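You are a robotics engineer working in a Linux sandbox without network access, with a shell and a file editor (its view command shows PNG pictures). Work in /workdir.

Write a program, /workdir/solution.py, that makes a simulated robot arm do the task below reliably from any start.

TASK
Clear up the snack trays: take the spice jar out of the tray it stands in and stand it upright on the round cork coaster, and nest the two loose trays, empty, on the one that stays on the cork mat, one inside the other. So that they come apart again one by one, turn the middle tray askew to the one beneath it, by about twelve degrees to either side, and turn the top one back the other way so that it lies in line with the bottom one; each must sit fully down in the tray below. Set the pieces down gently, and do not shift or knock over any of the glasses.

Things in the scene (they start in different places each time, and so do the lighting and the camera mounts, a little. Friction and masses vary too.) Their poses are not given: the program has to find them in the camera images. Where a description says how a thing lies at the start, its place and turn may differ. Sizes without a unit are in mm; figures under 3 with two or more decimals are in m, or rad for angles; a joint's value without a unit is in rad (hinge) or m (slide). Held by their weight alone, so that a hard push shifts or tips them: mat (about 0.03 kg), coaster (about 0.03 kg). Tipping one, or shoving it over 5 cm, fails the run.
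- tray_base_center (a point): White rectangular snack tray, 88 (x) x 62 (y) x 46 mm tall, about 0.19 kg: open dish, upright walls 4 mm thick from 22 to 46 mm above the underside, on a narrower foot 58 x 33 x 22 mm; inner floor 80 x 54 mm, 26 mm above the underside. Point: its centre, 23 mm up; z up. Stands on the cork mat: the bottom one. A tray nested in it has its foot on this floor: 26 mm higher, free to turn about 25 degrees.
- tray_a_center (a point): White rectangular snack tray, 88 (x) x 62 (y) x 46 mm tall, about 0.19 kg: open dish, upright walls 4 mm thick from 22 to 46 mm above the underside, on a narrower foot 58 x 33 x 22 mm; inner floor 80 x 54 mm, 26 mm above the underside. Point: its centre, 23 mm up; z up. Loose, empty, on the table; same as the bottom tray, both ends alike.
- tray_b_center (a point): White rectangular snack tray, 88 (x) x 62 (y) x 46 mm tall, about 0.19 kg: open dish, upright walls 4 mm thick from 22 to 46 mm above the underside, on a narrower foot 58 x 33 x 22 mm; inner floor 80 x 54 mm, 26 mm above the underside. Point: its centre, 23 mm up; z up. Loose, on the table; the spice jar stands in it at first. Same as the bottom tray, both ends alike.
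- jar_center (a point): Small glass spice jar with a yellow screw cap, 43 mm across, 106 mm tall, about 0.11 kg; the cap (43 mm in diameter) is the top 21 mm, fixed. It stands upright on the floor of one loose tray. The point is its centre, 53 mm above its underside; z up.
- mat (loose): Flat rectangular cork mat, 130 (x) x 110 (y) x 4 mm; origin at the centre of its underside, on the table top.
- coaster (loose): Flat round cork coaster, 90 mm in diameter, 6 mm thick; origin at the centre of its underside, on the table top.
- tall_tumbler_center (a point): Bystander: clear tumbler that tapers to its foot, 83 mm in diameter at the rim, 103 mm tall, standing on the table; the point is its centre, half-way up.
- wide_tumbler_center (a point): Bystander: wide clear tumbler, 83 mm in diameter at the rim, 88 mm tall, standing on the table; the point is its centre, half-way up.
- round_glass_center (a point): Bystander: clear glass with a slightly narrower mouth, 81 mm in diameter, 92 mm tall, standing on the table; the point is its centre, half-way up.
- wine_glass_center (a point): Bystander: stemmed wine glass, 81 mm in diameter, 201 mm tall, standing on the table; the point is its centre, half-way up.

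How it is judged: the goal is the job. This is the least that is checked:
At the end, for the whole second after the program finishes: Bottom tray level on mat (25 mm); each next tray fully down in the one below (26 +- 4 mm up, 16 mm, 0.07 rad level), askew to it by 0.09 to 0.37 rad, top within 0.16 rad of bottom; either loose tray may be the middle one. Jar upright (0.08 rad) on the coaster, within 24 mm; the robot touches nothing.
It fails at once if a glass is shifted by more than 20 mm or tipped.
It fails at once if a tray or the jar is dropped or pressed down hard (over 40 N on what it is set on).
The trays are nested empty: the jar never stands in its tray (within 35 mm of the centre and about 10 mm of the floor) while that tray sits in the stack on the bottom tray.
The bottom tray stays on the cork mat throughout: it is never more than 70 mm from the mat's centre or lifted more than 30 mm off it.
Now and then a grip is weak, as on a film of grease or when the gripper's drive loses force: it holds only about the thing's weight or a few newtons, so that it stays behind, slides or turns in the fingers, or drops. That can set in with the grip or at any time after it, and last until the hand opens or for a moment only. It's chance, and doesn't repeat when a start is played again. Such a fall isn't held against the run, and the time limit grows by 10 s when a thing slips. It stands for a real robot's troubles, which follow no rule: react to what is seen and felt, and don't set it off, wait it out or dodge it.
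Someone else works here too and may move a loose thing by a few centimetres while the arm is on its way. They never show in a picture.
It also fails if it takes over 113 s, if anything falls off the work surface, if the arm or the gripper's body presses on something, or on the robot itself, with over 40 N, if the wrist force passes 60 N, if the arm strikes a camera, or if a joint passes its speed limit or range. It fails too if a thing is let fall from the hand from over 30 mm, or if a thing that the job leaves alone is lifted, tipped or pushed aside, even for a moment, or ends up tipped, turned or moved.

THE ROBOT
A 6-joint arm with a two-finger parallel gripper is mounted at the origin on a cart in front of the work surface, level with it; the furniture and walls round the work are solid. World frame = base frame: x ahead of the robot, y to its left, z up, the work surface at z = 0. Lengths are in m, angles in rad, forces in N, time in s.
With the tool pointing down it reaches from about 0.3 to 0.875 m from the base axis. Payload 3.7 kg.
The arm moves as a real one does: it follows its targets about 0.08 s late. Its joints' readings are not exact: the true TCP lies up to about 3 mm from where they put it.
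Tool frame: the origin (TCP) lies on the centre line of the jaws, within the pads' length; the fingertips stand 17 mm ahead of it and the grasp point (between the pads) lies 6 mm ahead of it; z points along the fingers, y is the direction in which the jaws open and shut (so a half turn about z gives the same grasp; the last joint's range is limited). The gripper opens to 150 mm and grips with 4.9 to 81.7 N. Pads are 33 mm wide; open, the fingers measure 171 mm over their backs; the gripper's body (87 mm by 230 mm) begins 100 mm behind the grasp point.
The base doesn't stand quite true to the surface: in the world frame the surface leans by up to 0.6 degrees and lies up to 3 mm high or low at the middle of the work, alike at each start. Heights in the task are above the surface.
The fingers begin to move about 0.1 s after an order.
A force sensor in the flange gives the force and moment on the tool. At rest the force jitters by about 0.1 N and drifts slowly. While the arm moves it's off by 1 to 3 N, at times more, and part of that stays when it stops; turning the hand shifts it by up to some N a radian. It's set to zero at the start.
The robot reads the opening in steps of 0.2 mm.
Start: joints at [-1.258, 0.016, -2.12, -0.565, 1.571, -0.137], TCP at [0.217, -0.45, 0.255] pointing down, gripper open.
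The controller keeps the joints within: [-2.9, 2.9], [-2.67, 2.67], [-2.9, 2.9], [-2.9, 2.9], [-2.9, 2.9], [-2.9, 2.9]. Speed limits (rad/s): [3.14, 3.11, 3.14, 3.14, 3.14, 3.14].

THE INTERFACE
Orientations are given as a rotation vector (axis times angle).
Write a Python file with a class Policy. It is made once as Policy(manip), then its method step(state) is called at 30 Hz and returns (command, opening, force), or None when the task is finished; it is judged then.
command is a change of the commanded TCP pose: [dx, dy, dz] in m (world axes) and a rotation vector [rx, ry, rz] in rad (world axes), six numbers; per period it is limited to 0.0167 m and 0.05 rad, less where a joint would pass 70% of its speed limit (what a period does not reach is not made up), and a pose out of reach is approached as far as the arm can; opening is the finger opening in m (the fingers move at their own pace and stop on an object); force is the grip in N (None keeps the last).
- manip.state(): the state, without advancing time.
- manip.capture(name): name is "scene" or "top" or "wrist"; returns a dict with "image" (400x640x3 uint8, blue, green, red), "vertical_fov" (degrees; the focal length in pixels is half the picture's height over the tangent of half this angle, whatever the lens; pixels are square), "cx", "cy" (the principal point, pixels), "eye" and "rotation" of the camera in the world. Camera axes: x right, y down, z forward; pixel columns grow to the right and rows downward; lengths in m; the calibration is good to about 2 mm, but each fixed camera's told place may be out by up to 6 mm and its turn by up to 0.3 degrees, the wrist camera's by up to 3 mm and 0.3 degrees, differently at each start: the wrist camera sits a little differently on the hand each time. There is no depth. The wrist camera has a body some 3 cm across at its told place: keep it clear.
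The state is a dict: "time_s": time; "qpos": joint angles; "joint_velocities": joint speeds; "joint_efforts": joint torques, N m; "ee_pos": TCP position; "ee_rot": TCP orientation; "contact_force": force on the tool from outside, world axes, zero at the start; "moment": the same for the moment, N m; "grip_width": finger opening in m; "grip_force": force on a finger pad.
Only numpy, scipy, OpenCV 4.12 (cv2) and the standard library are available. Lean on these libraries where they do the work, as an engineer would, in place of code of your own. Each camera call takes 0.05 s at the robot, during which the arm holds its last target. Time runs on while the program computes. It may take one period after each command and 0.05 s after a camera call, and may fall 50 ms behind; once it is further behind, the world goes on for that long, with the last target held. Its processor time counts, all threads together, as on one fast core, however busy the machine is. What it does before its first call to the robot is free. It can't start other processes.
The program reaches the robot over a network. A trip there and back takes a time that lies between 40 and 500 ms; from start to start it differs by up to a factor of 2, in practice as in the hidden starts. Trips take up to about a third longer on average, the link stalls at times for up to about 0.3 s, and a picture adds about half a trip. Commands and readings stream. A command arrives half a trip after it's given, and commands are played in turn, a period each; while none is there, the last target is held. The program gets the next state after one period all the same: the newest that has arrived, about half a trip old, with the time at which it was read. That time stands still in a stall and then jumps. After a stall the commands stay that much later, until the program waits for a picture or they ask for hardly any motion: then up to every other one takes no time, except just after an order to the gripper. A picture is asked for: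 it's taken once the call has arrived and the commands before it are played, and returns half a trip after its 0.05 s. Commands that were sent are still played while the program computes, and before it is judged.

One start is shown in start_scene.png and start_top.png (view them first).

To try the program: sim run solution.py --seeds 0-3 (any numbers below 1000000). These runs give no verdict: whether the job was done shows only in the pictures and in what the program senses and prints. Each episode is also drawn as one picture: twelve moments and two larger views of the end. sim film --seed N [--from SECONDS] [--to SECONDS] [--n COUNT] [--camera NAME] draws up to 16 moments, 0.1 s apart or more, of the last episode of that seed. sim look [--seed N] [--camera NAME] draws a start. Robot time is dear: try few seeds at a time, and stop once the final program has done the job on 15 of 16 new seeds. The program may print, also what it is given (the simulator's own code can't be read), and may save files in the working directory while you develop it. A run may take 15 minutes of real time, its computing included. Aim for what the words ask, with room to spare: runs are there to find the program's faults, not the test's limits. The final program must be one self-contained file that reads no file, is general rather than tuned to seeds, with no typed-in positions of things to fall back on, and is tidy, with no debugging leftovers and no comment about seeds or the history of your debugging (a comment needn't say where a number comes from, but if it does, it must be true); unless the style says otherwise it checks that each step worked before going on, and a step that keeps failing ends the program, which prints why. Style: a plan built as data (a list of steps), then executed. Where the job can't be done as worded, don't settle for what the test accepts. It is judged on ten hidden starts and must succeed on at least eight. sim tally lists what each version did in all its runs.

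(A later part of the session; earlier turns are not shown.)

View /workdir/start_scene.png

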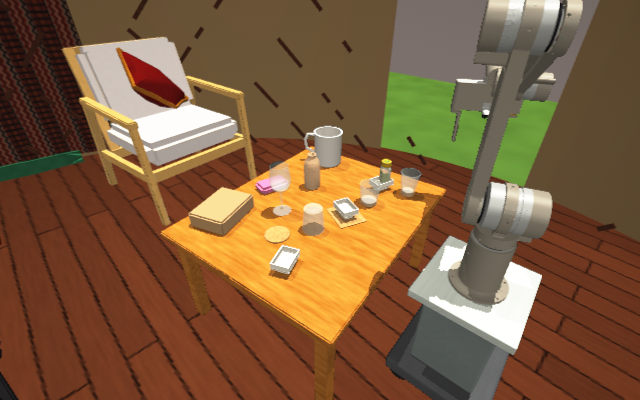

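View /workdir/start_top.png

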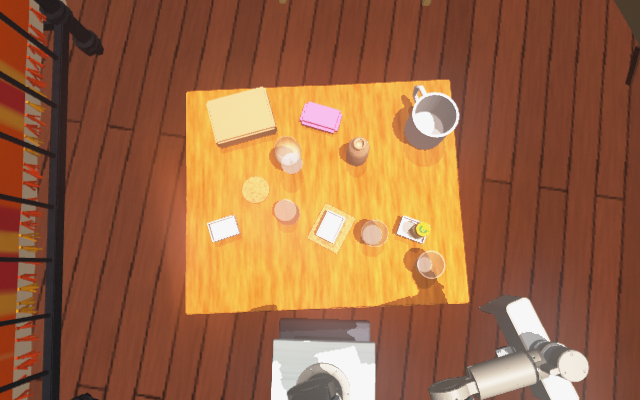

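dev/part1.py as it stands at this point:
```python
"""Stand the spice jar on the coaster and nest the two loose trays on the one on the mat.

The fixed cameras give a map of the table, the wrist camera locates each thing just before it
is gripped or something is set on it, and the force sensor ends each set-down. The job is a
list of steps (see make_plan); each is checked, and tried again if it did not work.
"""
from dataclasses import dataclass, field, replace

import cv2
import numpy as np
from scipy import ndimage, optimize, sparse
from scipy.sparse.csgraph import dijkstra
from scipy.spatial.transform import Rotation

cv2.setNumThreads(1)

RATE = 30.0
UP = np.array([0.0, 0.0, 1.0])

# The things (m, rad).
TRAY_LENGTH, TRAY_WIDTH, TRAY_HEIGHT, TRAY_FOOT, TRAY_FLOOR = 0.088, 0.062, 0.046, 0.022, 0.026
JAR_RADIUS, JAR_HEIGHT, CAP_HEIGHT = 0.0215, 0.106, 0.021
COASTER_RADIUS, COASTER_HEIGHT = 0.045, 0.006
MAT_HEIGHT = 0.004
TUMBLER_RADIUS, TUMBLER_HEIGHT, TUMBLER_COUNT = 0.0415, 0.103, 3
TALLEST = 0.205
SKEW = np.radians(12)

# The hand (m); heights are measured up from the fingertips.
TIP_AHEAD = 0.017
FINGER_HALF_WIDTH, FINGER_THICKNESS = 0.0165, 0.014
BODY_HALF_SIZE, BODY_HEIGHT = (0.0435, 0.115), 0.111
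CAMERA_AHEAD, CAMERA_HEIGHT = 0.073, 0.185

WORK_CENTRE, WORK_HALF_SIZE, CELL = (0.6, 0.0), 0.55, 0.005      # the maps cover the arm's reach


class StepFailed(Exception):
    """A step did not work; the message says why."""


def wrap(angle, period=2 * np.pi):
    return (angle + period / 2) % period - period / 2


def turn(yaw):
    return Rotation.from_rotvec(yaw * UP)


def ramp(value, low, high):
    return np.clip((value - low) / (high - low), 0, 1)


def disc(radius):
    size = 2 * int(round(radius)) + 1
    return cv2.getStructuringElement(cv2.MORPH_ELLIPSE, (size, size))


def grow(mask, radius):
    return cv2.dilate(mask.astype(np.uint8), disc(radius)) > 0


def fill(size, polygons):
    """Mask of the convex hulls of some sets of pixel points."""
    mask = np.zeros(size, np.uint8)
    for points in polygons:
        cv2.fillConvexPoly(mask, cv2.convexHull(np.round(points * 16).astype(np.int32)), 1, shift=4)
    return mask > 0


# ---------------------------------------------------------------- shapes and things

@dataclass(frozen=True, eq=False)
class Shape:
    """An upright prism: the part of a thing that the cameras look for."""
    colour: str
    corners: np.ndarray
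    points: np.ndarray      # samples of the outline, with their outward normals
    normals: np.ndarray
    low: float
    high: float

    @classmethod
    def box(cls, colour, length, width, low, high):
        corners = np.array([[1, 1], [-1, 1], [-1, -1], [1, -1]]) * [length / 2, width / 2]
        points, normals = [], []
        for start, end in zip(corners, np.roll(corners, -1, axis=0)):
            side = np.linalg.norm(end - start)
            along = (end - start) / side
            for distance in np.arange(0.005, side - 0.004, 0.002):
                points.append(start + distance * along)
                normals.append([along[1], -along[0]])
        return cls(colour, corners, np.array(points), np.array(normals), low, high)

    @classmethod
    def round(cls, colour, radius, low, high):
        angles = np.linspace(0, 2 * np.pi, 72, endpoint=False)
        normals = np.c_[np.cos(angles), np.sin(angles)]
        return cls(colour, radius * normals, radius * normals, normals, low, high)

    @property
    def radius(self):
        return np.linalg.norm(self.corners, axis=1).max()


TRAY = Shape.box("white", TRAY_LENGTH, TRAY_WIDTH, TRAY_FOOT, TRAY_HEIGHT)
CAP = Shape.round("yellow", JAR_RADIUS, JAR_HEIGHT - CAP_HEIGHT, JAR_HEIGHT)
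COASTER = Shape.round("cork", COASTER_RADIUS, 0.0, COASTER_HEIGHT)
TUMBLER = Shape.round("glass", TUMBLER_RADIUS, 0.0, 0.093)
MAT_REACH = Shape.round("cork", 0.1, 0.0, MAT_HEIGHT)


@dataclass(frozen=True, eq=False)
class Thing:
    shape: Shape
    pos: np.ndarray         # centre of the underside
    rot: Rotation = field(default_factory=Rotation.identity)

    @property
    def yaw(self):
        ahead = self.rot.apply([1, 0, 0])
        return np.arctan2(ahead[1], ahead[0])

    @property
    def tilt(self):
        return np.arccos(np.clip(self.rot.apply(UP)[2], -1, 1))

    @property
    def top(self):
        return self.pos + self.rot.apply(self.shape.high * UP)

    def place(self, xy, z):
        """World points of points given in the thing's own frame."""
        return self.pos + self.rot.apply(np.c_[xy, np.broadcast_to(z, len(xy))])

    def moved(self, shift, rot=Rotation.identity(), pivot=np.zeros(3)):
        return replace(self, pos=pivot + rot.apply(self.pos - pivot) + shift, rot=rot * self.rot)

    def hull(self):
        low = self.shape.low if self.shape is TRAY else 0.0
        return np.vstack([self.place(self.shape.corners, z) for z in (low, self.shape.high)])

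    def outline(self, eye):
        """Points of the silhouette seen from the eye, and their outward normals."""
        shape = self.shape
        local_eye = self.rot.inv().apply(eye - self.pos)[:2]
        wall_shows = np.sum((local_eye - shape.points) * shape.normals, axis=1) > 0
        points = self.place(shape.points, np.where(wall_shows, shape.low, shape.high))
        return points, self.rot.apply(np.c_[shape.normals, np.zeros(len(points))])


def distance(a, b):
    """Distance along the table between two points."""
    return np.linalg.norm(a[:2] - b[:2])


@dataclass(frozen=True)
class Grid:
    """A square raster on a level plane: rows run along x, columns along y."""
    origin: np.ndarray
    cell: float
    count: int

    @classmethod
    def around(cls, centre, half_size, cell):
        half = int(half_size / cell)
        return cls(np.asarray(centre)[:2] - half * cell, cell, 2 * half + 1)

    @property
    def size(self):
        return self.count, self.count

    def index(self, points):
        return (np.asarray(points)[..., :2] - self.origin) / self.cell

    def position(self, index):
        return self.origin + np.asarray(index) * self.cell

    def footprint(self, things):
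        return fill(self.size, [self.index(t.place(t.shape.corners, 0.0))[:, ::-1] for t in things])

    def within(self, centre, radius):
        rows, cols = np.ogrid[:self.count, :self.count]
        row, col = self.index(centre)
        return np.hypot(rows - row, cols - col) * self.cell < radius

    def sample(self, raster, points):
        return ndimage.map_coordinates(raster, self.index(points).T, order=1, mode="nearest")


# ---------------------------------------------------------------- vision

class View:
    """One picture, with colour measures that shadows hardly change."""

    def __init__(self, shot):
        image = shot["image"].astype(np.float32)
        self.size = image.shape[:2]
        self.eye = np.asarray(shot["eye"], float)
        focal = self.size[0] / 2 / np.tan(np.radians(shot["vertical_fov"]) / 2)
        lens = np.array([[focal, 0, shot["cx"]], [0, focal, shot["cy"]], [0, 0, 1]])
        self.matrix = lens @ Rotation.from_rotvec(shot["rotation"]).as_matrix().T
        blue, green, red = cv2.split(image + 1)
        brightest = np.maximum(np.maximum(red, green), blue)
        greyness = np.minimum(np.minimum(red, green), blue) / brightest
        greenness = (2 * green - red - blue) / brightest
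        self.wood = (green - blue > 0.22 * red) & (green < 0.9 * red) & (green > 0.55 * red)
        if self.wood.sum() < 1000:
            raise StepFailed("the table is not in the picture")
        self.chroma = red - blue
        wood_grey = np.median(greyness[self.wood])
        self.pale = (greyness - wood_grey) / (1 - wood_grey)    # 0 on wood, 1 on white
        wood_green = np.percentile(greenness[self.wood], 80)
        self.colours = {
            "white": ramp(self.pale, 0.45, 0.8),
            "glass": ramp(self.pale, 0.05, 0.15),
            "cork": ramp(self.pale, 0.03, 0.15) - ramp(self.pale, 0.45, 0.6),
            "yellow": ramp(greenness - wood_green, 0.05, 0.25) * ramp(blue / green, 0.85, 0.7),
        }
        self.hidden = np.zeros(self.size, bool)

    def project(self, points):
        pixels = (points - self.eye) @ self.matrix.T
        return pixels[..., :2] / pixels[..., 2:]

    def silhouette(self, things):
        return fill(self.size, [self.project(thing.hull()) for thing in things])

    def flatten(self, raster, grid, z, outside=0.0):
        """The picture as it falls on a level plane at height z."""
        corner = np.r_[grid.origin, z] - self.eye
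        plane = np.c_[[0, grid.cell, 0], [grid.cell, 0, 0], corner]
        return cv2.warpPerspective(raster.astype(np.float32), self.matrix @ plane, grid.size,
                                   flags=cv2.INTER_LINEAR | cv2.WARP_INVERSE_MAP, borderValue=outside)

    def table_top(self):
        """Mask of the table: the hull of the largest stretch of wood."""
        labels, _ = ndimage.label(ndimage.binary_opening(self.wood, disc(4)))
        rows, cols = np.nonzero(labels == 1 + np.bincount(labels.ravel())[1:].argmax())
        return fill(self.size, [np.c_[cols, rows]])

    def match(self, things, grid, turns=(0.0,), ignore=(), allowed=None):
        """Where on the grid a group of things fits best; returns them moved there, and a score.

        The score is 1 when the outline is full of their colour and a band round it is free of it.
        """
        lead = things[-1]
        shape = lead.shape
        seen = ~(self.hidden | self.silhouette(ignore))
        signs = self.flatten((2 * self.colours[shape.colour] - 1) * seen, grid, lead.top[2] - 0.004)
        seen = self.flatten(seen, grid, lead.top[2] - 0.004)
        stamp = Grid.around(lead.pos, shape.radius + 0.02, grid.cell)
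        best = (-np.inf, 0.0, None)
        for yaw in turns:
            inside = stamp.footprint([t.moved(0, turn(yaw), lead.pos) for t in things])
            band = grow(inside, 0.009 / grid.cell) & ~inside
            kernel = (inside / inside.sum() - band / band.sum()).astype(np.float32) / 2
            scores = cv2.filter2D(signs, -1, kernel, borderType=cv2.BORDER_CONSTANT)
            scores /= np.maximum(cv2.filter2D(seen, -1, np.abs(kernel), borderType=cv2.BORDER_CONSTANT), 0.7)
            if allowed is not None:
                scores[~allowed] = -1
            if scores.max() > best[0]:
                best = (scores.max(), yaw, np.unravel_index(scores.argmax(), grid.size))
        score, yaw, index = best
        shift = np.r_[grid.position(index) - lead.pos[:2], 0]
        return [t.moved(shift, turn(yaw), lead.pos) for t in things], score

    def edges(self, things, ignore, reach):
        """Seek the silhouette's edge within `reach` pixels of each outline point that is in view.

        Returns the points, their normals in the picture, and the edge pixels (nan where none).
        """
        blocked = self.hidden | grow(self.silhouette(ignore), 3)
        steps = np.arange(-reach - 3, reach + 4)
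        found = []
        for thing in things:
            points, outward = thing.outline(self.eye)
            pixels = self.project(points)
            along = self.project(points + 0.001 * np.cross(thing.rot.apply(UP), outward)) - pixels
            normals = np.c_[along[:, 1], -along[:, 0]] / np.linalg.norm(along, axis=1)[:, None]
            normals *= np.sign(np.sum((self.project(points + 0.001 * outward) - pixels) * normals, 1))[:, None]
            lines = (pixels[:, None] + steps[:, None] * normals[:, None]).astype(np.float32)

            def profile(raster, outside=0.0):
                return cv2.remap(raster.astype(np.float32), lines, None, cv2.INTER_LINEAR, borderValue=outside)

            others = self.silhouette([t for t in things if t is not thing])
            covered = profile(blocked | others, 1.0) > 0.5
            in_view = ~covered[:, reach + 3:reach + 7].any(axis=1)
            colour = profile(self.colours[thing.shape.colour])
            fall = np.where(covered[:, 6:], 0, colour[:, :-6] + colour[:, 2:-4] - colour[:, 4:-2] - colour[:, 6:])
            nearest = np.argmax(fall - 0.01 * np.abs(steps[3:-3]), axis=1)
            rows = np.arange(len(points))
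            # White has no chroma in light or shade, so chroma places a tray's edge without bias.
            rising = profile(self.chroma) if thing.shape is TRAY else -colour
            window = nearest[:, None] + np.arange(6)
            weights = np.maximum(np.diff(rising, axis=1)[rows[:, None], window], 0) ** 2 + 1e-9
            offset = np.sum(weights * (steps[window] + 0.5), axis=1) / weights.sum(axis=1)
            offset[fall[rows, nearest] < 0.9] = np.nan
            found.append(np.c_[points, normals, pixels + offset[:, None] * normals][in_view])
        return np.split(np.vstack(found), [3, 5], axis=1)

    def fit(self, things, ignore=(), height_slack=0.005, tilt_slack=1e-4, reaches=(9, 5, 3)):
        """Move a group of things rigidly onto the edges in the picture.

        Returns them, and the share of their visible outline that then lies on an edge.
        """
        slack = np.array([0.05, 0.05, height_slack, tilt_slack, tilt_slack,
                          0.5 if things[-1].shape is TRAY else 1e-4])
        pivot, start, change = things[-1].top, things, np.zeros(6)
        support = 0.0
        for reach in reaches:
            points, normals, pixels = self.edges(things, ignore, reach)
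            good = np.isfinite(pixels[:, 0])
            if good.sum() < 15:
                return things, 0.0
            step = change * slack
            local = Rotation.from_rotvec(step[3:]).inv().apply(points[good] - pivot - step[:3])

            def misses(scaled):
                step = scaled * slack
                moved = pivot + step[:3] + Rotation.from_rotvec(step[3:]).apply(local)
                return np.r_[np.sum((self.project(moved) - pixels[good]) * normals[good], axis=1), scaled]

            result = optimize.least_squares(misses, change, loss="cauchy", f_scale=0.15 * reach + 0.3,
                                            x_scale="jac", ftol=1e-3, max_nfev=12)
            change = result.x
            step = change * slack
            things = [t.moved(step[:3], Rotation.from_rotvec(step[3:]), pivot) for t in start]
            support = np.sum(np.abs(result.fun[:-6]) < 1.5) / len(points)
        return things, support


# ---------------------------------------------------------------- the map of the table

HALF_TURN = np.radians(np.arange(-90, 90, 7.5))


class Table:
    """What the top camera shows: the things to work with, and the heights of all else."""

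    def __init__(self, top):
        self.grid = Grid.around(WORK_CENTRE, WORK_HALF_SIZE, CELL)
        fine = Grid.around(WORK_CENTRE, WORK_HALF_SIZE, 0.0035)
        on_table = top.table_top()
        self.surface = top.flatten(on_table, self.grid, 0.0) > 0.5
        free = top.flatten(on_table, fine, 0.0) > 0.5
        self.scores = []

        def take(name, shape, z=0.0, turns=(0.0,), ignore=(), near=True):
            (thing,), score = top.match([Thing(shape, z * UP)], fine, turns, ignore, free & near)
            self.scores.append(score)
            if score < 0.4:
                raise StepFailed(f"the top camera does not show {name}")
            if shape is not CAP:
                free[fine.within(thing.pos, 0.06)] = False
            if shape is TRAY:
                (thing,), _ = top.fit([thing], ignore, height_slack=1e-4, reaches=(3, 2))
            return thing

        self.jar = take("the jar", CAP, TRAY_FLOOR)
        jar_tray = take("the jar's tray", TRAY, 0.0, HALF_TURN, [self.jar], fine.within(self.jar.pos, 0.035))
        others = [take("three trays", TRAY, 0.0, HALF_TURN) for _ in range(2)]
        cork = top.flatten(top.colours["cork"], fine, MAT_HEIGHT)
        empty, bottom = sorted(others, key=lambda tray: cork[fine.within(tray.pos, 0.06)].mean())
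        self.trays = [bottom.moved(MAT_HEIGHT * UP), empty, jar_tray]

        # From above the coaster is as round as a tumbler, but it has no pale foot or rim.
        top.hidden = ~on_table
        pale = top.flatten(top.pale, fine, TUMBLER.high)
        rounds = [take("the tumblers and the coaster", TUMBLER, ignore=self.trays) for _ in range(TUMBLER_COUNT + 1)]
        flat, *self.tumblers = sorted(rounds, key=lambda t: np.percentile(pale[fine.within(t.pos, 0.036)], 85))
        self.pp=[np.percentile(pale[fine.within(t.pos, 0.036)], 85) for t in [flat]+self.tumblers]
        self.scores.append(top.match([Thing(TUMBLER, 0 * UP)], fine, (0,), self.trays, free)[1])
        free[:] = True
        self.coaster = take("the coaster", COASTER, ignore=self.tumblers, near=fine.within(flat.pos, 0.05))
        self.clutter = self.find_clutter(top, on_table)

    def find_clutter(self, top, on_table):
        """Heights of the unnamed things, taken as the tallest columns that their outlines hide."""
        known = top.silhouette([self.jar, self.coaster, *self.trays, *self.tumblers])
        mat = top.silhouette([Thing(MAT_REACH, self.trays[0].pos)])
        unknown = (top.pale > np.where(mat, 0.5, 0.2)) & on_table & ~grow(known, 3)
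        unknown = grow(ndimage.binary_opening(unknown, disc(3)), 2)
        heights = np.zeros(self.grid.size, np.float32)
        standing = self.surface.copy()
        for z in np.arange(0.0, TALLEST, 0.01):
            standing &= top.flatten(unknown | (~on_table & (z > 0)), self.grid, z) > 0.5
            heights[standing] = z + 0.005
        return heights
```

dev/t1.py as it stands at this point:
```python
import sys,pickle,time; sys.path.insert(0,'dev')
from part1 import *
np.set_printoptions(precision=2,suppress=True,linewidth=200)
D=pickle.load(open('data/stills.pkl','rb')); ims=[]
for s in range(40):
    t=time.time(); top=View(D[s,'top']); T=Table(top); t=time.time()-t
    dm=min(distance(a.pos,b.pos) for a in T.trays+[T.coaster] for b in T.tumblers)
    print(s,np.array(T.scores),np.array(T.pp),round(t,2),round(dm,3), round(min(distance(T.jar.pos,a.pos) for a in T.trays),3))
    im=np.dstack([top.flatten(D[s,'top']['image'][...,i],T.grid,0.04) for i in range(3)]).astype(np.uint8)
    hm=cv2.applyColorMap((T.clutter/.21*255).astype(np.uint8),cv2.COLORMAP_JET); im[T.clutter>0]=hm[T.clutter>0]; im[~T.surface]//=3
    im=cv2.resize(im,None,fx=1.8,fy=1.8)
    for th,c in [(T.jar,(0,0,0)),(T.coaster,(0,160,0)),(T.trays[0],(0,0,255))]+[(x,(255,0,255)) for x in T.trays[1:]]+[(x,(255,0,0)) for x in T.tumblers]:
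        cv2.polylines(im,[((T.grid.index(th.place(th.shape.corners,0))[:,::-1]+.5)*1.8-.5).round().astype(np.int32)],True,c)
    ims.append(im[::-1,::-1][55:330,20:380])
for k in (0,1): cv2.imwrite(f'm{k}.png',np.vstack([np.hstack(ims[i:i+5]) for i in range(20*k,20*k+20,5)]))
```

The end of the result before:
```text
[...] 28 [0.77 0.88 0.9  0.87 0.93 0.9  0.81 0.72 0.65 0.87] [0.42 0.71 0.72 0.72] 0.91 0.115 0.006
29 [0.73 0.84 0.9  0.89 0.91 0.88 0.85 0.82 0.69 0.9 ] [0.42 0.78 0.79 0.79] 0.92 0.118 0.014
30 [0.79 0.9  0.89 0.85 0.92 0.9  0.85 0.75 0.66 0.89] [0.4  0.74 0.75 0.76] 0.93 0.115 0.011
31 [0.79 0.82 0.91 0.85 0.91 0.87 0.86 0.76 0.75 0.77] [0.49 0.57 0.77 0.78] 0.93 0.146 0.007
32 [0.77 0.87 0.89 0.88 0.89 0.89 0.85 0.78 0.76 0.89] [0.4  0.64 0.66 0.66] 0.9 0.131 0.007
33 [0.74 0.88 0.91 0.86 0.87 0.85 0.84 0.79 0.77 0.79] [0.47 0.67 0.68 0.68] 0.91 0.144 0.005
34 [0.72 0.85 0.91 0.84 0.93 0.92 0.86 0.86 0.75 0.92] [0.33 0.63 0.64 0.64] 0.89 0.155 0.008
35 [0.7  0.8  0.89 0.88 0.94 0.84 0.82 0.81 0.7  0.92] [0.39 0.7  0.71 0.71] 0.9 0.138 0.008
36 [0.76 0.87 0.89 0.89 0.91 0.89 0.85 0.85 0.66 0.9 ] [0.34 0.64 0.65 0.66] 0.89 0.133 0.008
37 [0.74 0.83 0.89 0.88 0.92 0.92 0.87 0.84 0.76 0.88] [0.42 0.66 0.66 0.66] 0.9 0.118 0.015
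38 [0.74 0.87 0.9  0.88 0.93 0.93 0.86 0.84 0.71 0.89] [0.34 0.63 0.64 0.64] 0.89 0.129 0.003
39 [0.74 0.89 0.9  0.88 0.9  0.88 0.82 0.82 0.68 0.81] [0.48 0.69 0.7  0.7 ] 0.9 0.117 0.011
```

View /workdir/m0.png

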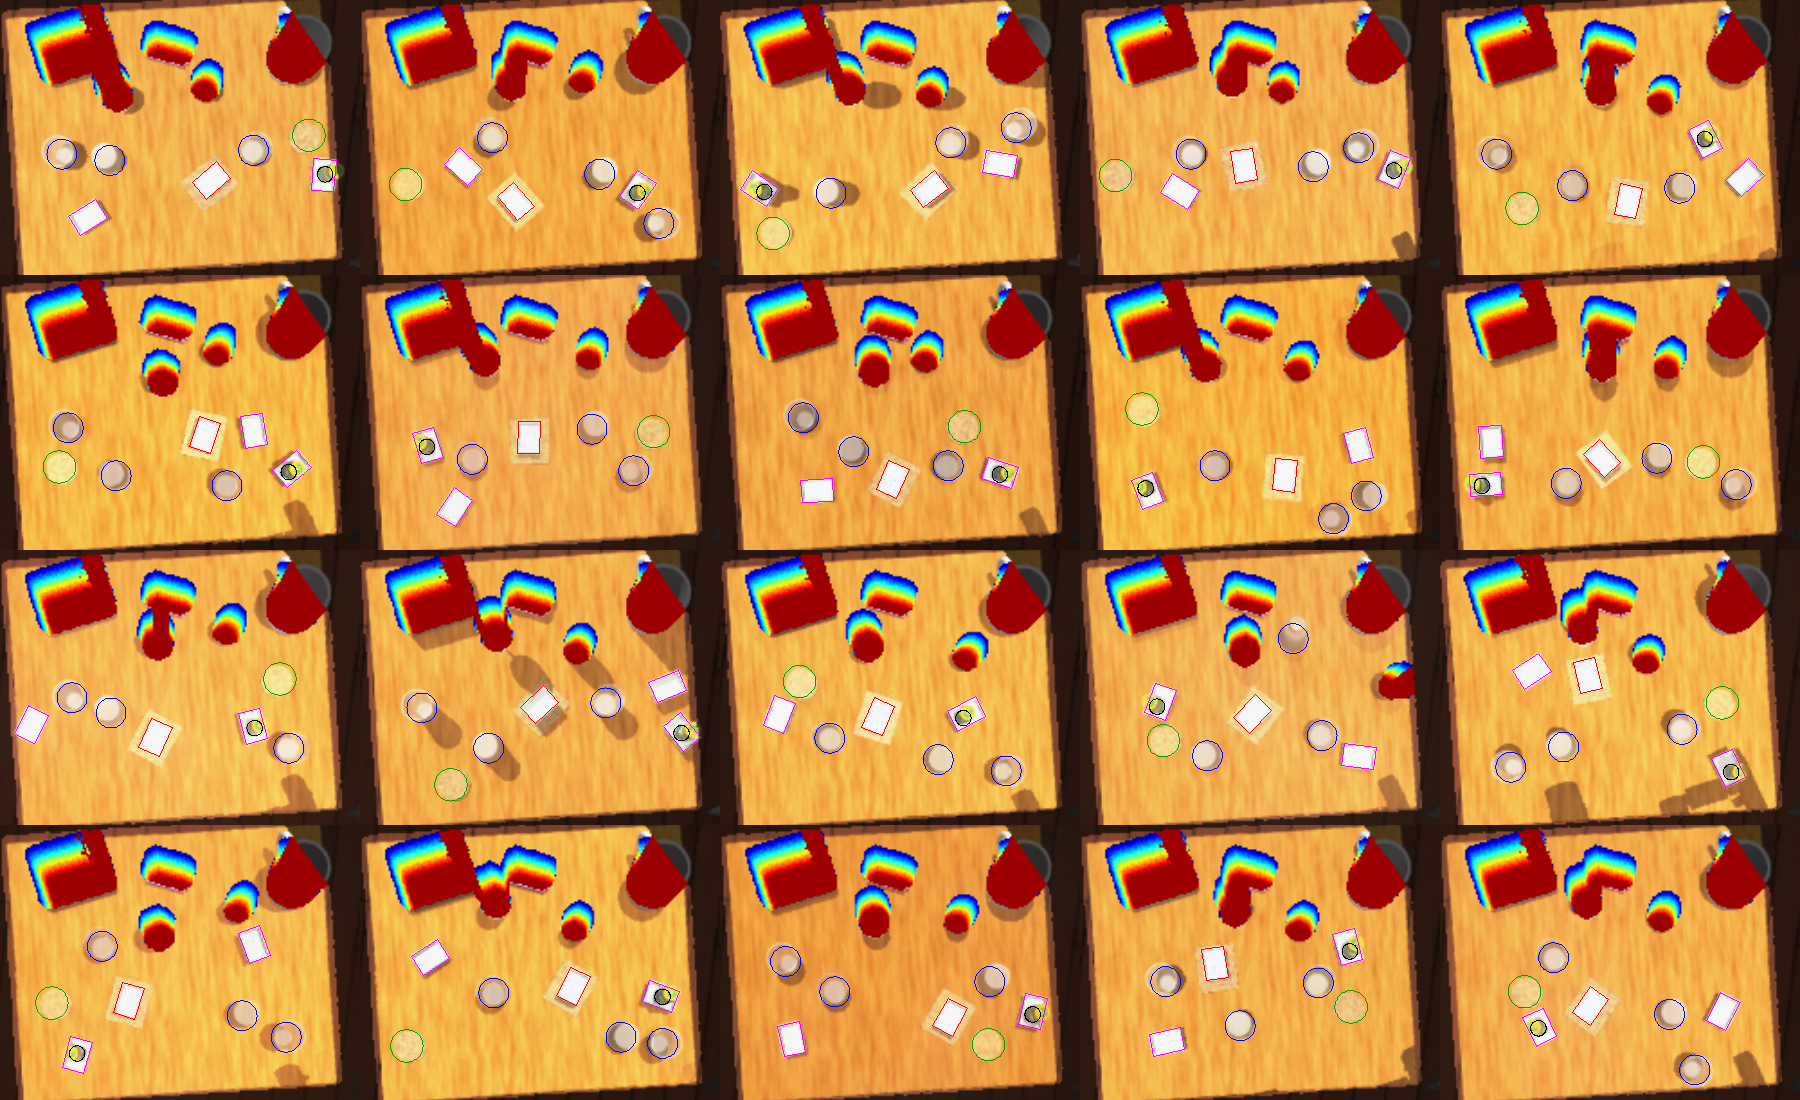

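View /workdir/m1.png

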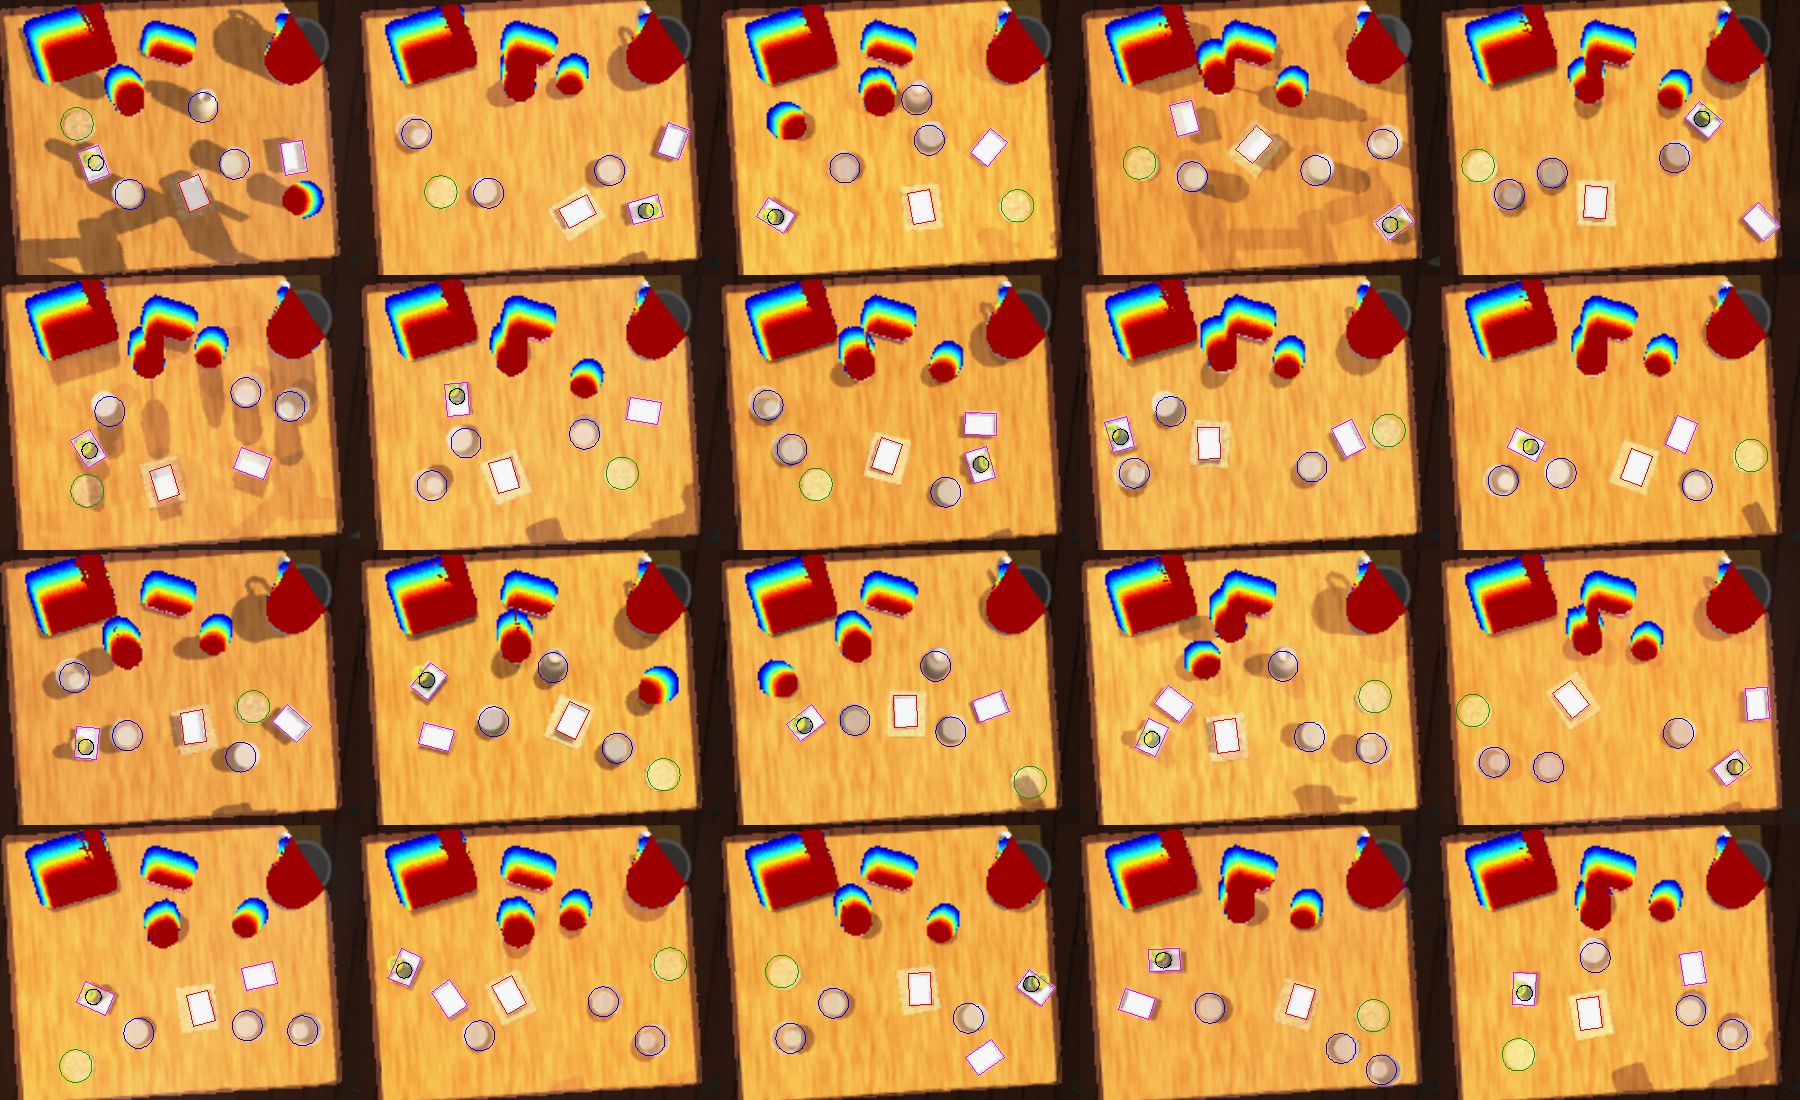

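```bash
cd /workdir; python3 - <<'E'
s=open('dev/part1.py').read()
i=s.index('class Table:')
s=s[:i]+'''class Table:
    """Where everything is: the named things, the tumblers, and the heights of all else."""

    def __init__(self, top):
        self.grid = Grid.around(WORK_CENTRE, WORK_HALF_SIZE, CELL)
        fine = Grid.around(WORK_CENTRE, WORK_HALF_SIZE, 0.0035)
        on_table = top.table_top()
        self.surface = top.flatten(on_table, self.grid, 0.0) > 0.5
        free = top.flatten(on_table, fine, 0.0) > 0.5

        def find(name, shape, z=0.0, ignore=(), near=None):
            grid, allowed = (fine, free) if near is None else (Grid.around(near.pos, 0.04, 0.0025), None)
            turns = HALF_TURN if shape is TRAY else (0.0,)
            (thing,), score = top.match([Thing(shape, z * UP)], grid, turns, ignore, allowed)
            if score < 0.4:
                raise StepFailed(f"the top camera does not show {name}")
            if shape is TRAY:
                (thing,), _ = top.fit([thing], ignore, height_slack=1e-4, reaches=(3, 2))
            free[fine.within(thing.pos, 0.06)] = False
            return thing

        jar = find("the jar", CAP, TRAY_FLOOR)
        jar_tray = find("the jar's tray", TRAY, ignore=[jar], near=jar)
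        cork = top.flatten(top.colours["cork"], fine, MAT_HEIGHT)
        empty, bottom = sorted((find("three trays", TRAY) for _ in range(2)),
                               key=lambda tray: cork[fine.within(tray.pos, 0.06)].mean())
        self.things = {JAR: jar, JAR_TRAY: jar_tray, EMPTY_TRAY: empty, BOTTOM_TRAY: bottom.moved(MAT_HEIGHT * UP)}

        # From above the coaster is as round as a tumbler, but it has no pale foot.
        tint = top.flatten(top.colours["glass"], fine, TUMBLER.high)
        pale = cv2.GaussianBlur(top.flatten(top.pale, fine, TUMBLER.high), (0, 0), 2)
        seen = top.flatten(on_table, fine, TUMBLER.high) > 0.5

        def misshapen(thing):
            band = fine.within(thing.pos, 0.057) & ~fine.within(thing.pos, 0.05) & seen
            return 3 * (1 - tint[fine.within(thing.pos, 0.038)].mean()) + (tint[band] > 0.9).mean()

        top.hidden = ~on_table
        rounds = [find("the glasses and the coaster", TUMBLER, ignore=self.things.values())
                  for _ in range(TUMBLER_COUNT + 2)]
        self.dbg=sorted(misshapen(t) for t in rounds)
        rounds = sorted(rounds, key=misshapen)[:TUMBLER_COUNT + 1]
        flat, *self.tumblers = sorted(rounds, key=lambda t: pale[fine.within(t.pos, 0.03)].max())
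        self.dbg+=sorted(pale[fine.within(t.pos, 0.03)].max() for t in rounds)
        self.things[COASTER_NAME] = find("the coaster", COASTER, ignore=self.tumblers, near=flat)
        self.clutter = self.find_clutter(top, on_table)
        self.stack = [BOTTOM_TRAY]
        self.offset = None

    def find_clutter(self, top, on_table):
        """Heights of the unnamed things, taken as the tallest columns that their outlines hide."""
        known = top.silhouette([*self.things.values(), *self.tumblers])
        mat = top.silhouette([Thing(MAT_REACH, self.things[BOTTOM_TRAY].pos)])
        unknown = (top.pale > np.where(mat, 0.55, 0.2)) & on_table & ~grow(known, 3)
        unknown = grow(ndimage.binary_opening(unknown, disc(3)), 2)
        heights = np.zeros(self.grid.size, np.float32)
        standing = self.surface.copy()
        for z in np.arange(0.0, TALLEST, 0.01):
            standing &= top.flatten(unknown | ~on_table, self.grid, z) > 0.5
            heights[standing] = z + 0.005
        return heights

    def align(self, mapped, seen):
        """Take out the top camera's calibration error, from the first thing found where it was mapped."""
        if self.offset is not None or distance(mapped.pos, seen.pos) > 0.016:
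            return
        self.offset = np.r_[(seen.pos - mapped.pos)[:2], 0]
        self.grid = replace(self.grid, origin=self.grid.origin + self.offset[:2])
        self.tumblers = [tumbler.moved(self.offset) for tumbler in self.tumblers]

    def others(self, *names):
        return [thing for name, thing in self.things.items() if name not in names] + self.tumblers

    def follow(self, top, held):
        """Catch up with loose things that have been moved, as far as the arm leaves them in view."""
        labels, _ = ndimage.label(top.pale > 0.5)
        areas = np.bincount(labels.ravel())
        top.hidden = grow((areas[labels] > 3000) & (labels > 0), 3)
        for name, thing in self.things.items():
            if name == held or name in self.stack or top.hidden[grow(top.silhouette([thing]), 8)].any():
                continue
            turns = HALF_TURN if thing.shape is TRAY else (0.0,)
            above = [t for t in self.others(name, held) if t.top[2] > thing.top[2] - 0.01]
            (found,), score = top.match([thing], Grid.around(thing.pos, 0.11, 0.003), turns, above)
            if score > 0.7 and 0.016 < distance(found.pos, thing.pos) < 0.07:
                self.things[name] = found

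    def heights(self, *without):
        """Height of whatever stands on each cell of the grid."""
        heights = self.clutter.copy()
        for thing in self.others(*without):
            height = TUMBLER_HEIGHT if thing.shape is TUMBLER else thing.top[2]
            cells = self.grid.footprint([thing])
            heights[cells] = np.maximum(heights[cells], height)
        return heights

    def clearance(self, heights, pos, yaw, opening):
        """Sideways gap between the hand, with its TCP at pos, and the nearest thing it could hit."""
        cells = np.argwhere(heights > 0)
        height = heights[heights > 0] - (pos[2] - TIP_AHEAD)
        local = (self.grid.position(cells) - pos[:2]) @ turn(yaw).as_matrix()[:2, :2]
        parts = [(0.0, (FINGER_HALF_WIDTH, opening / 2 + FINGER_THICKNESS), 0.0),
                 (0.0, BODY_HALF_SIZE, BODY_HEIGHT),
                 (CAMERA_AHEAD, (0.02, 0.02), CAMERA_HEIGHT)]
        gap = np.inf
        for ahead, half_size, underside in parts:
            beyond = np.abs(local[height > underside - 0.01] - [ahead, 0]) - half_size
            gaps = np.linalg.norm(np.maximum(beyond, 0), axis=1) + np.minimum(beyond.max(axis=1), 0)
            gap = min(gap, gaps.min(initial=np.inf))
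        return gap

    def headroom(self, heights, radius, hang, margin=0.014):
        """Lowest safe TCP height over each cell, for a load of this radius that hangs this far below it."""
        def near(reach):
            return cv2.dilate(heights, disc((reach + margin) / CELL))

        load = np.maximum(near(radius) + PASS_GAP, CARRY_HEIGHT) + hang
        body = near(np.hypot(*BODY_HALF_SIZE)) + PASS_GAP + TIP_AHEAD - BODY_HEIGHT
        return np.maximum(load, body)

    def route(self, heights, start, goal, radius, hang):
        """A path that keeps the load low, going round things rather than over them where it can."""
        edge = ndimage.distance_transform_edt(self.surface) * CELL
        reach = np.linalg.norm(self.grid.position(np.moveaxis(np.indices(self.grid.size), 0, -1)), axis=-1)
        cost = 1 + 8 * ramp(edge, 0.09, 0.02) + 30 * ramp(reach, MIN_REACH + 0.02, MIN_REACH)
        for margin in (0.014, 0.035):
            cost += 50 * (self.headroom(heights, radius, hang, margin) - hang - CARRY_HEIGHT)
        cost = cost[::2, ::2]
        nodes = np.arange(cost.size).reshape(cost.shape)
        links = []
        for step in ((0, 1), (1, 0), (1, 1), (1, -1), (1, 2), (2, 1), (1, -2), (2, -1)):
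            a, b = nodes[2:-2, 2:-2].ravel(), np.roll(nodes, step, (0, 1))[2:-2, 2:-2].ravel()
            links.append((np.hypot(*step) * (cost.flat[a] + cost.flat[b]), a, b))
        weight, a, b = map(np.concatenate, zip(*links))
        first, node = (nodes[tuple(np.round(self.grid.index(p) / 2).astype(int))] for p in (goal, start))
        _, parent = dijkstra(sparse.csr_matrix((weight, (a, b)), shape=(cost.size,) * 2), False, first, True)
        path = [start[:2]]
        while parent[node] not in (first, -9999):
            node = parent[node]
            path.append(self.grid.position(2 * np.array(np.unravel_index(node, cost.shape))))
        path = resample(np.array(path + [goal[:2]]), CELL)
        path[1:-1] = ndimage.gaussian_filter1d(path, 3, axis=0, mode="nearest")[1:-1]
        path = resample(path, CELL)

        needed = self.grid.sample(self.headroom(heights, radius, hang), path)
        needed[-1] = max(needed[-1], goal[2])
        needed = ndimage.maximum_filter1d(needed, 5)
        apart = np.abs(np.subtract.outer(np.arange(len(path)), np.arange(len(path)))) * CELL
        return np.c_[path, (needed - apart).max(axis=1)]
'''
s=s.replace('''WORK_CENTRE, WORK''','''JAR, COASTER_NAME = "jar", "coaster"
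BOTTOM_TRAY, EMPTY_TRAY, JAR_TRAY = "bottom tray", "empty tray", "jar's tray"

CARRY_HEIGHT, PASS_GAP = 0.028, 0.016       # of a load: above the table, and above things it passes
MIN_REACH, MAX_REACH = 0.32, 0.86
WORK_CENTRE, WORK''',1)
s=s.replace('''@dataclass(frozen=True)
class Grid''','''def resample(path, spacing, weights=1.0):
    """Evenly spaced points along a polyline."""
    along = np.r_[0, np.cumsum(np.linalg.norm(np.diff(path, axis=0) * weights, axis=1))]
    stops = np.linspace(0, along[-1], int(np.ceil(along[-1] / spacing)) + 2)
    return np.column_stack([np.interp(stops, along, column) for column in path.T])


@dataclass(frozen=True)
class Grid''')
open('dev/part1.py','w').write(s)
t=open('dev/t1.py').read().replace("T=Table(top);","T=Table(top);T.trays=[T.things[n] for n in (BOTTOM_TRAY,EMPTY_TRAY,JAR_TRAY)];T.jar=T.things[JAR];T.coaster=T.things[COASTER_NAME];").replace("np.array(T.scores),np.array(T.pp)","np.array(T.dbg)")
t=t.replace("    ims.append","""    g=T.trays[0].pos-turn(wrap(T.trays[0].yaw,np.pi)).apply([.088,0,0]); g[2]=.09
    def dr(p):
        for q in p[::2]: cv2.circle(im,tuple(((T.grid.index(q)[::-1]+.5)*1.8).astype(int)),1,(0,0,0) if q[2]<.04 else (0,128,0) if q[2]<.1 else (0,0,255),-1)
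    dr(T.route(T.heights(JAR),T.jar.pos,T.coaster.pos,.04,.057)-[0,0,.057])
    T.things[JAR]=Thing(CAP,T.coaster.pos+.006*UP)
    t=time.time()
    for n in (EMPTY_TRAY,JAR_TRAY): dr(T.route(T.heights(n),T.things[n].pos,g+.045*UP,.054,.045)-[0,0,.045]); T.things.pop(n)
    if s==0: print(time.time()-t)
    ims.append""")
open('dev/t1.py','w').write(t)
E
python3 dev/t1.py
```

View /workdir/m0.png

View /workdir/m1.png

```text
Traceback (most recent call last):
  File "/workdir/dev/t1.py", line 6, in <module>
    t=time.time(); top=View(D[s,'top']); T=Table(top);T.trays=[T.things[n] for n in (BOTTOM_TRAY,EMPTY_TRAY,JAR_TRAY)];T.jar=T.things[JAR];T.coaster=T.things[COASTER_NAME]; t=time.time()-t
                                           ~~~~~^^^^^
  File "/workdir/dev/part1.py", line 373, in __init__
    jar_tray = find("the jar's tray", TRAY, ignore=[jar], near=jar)
  File "/workdir/dev/part1.py", line 366, in find
    raise StepFailed(f"the top camera does not show {name}")
part1.StepFailed: the top camera does not show the jar's tray
```

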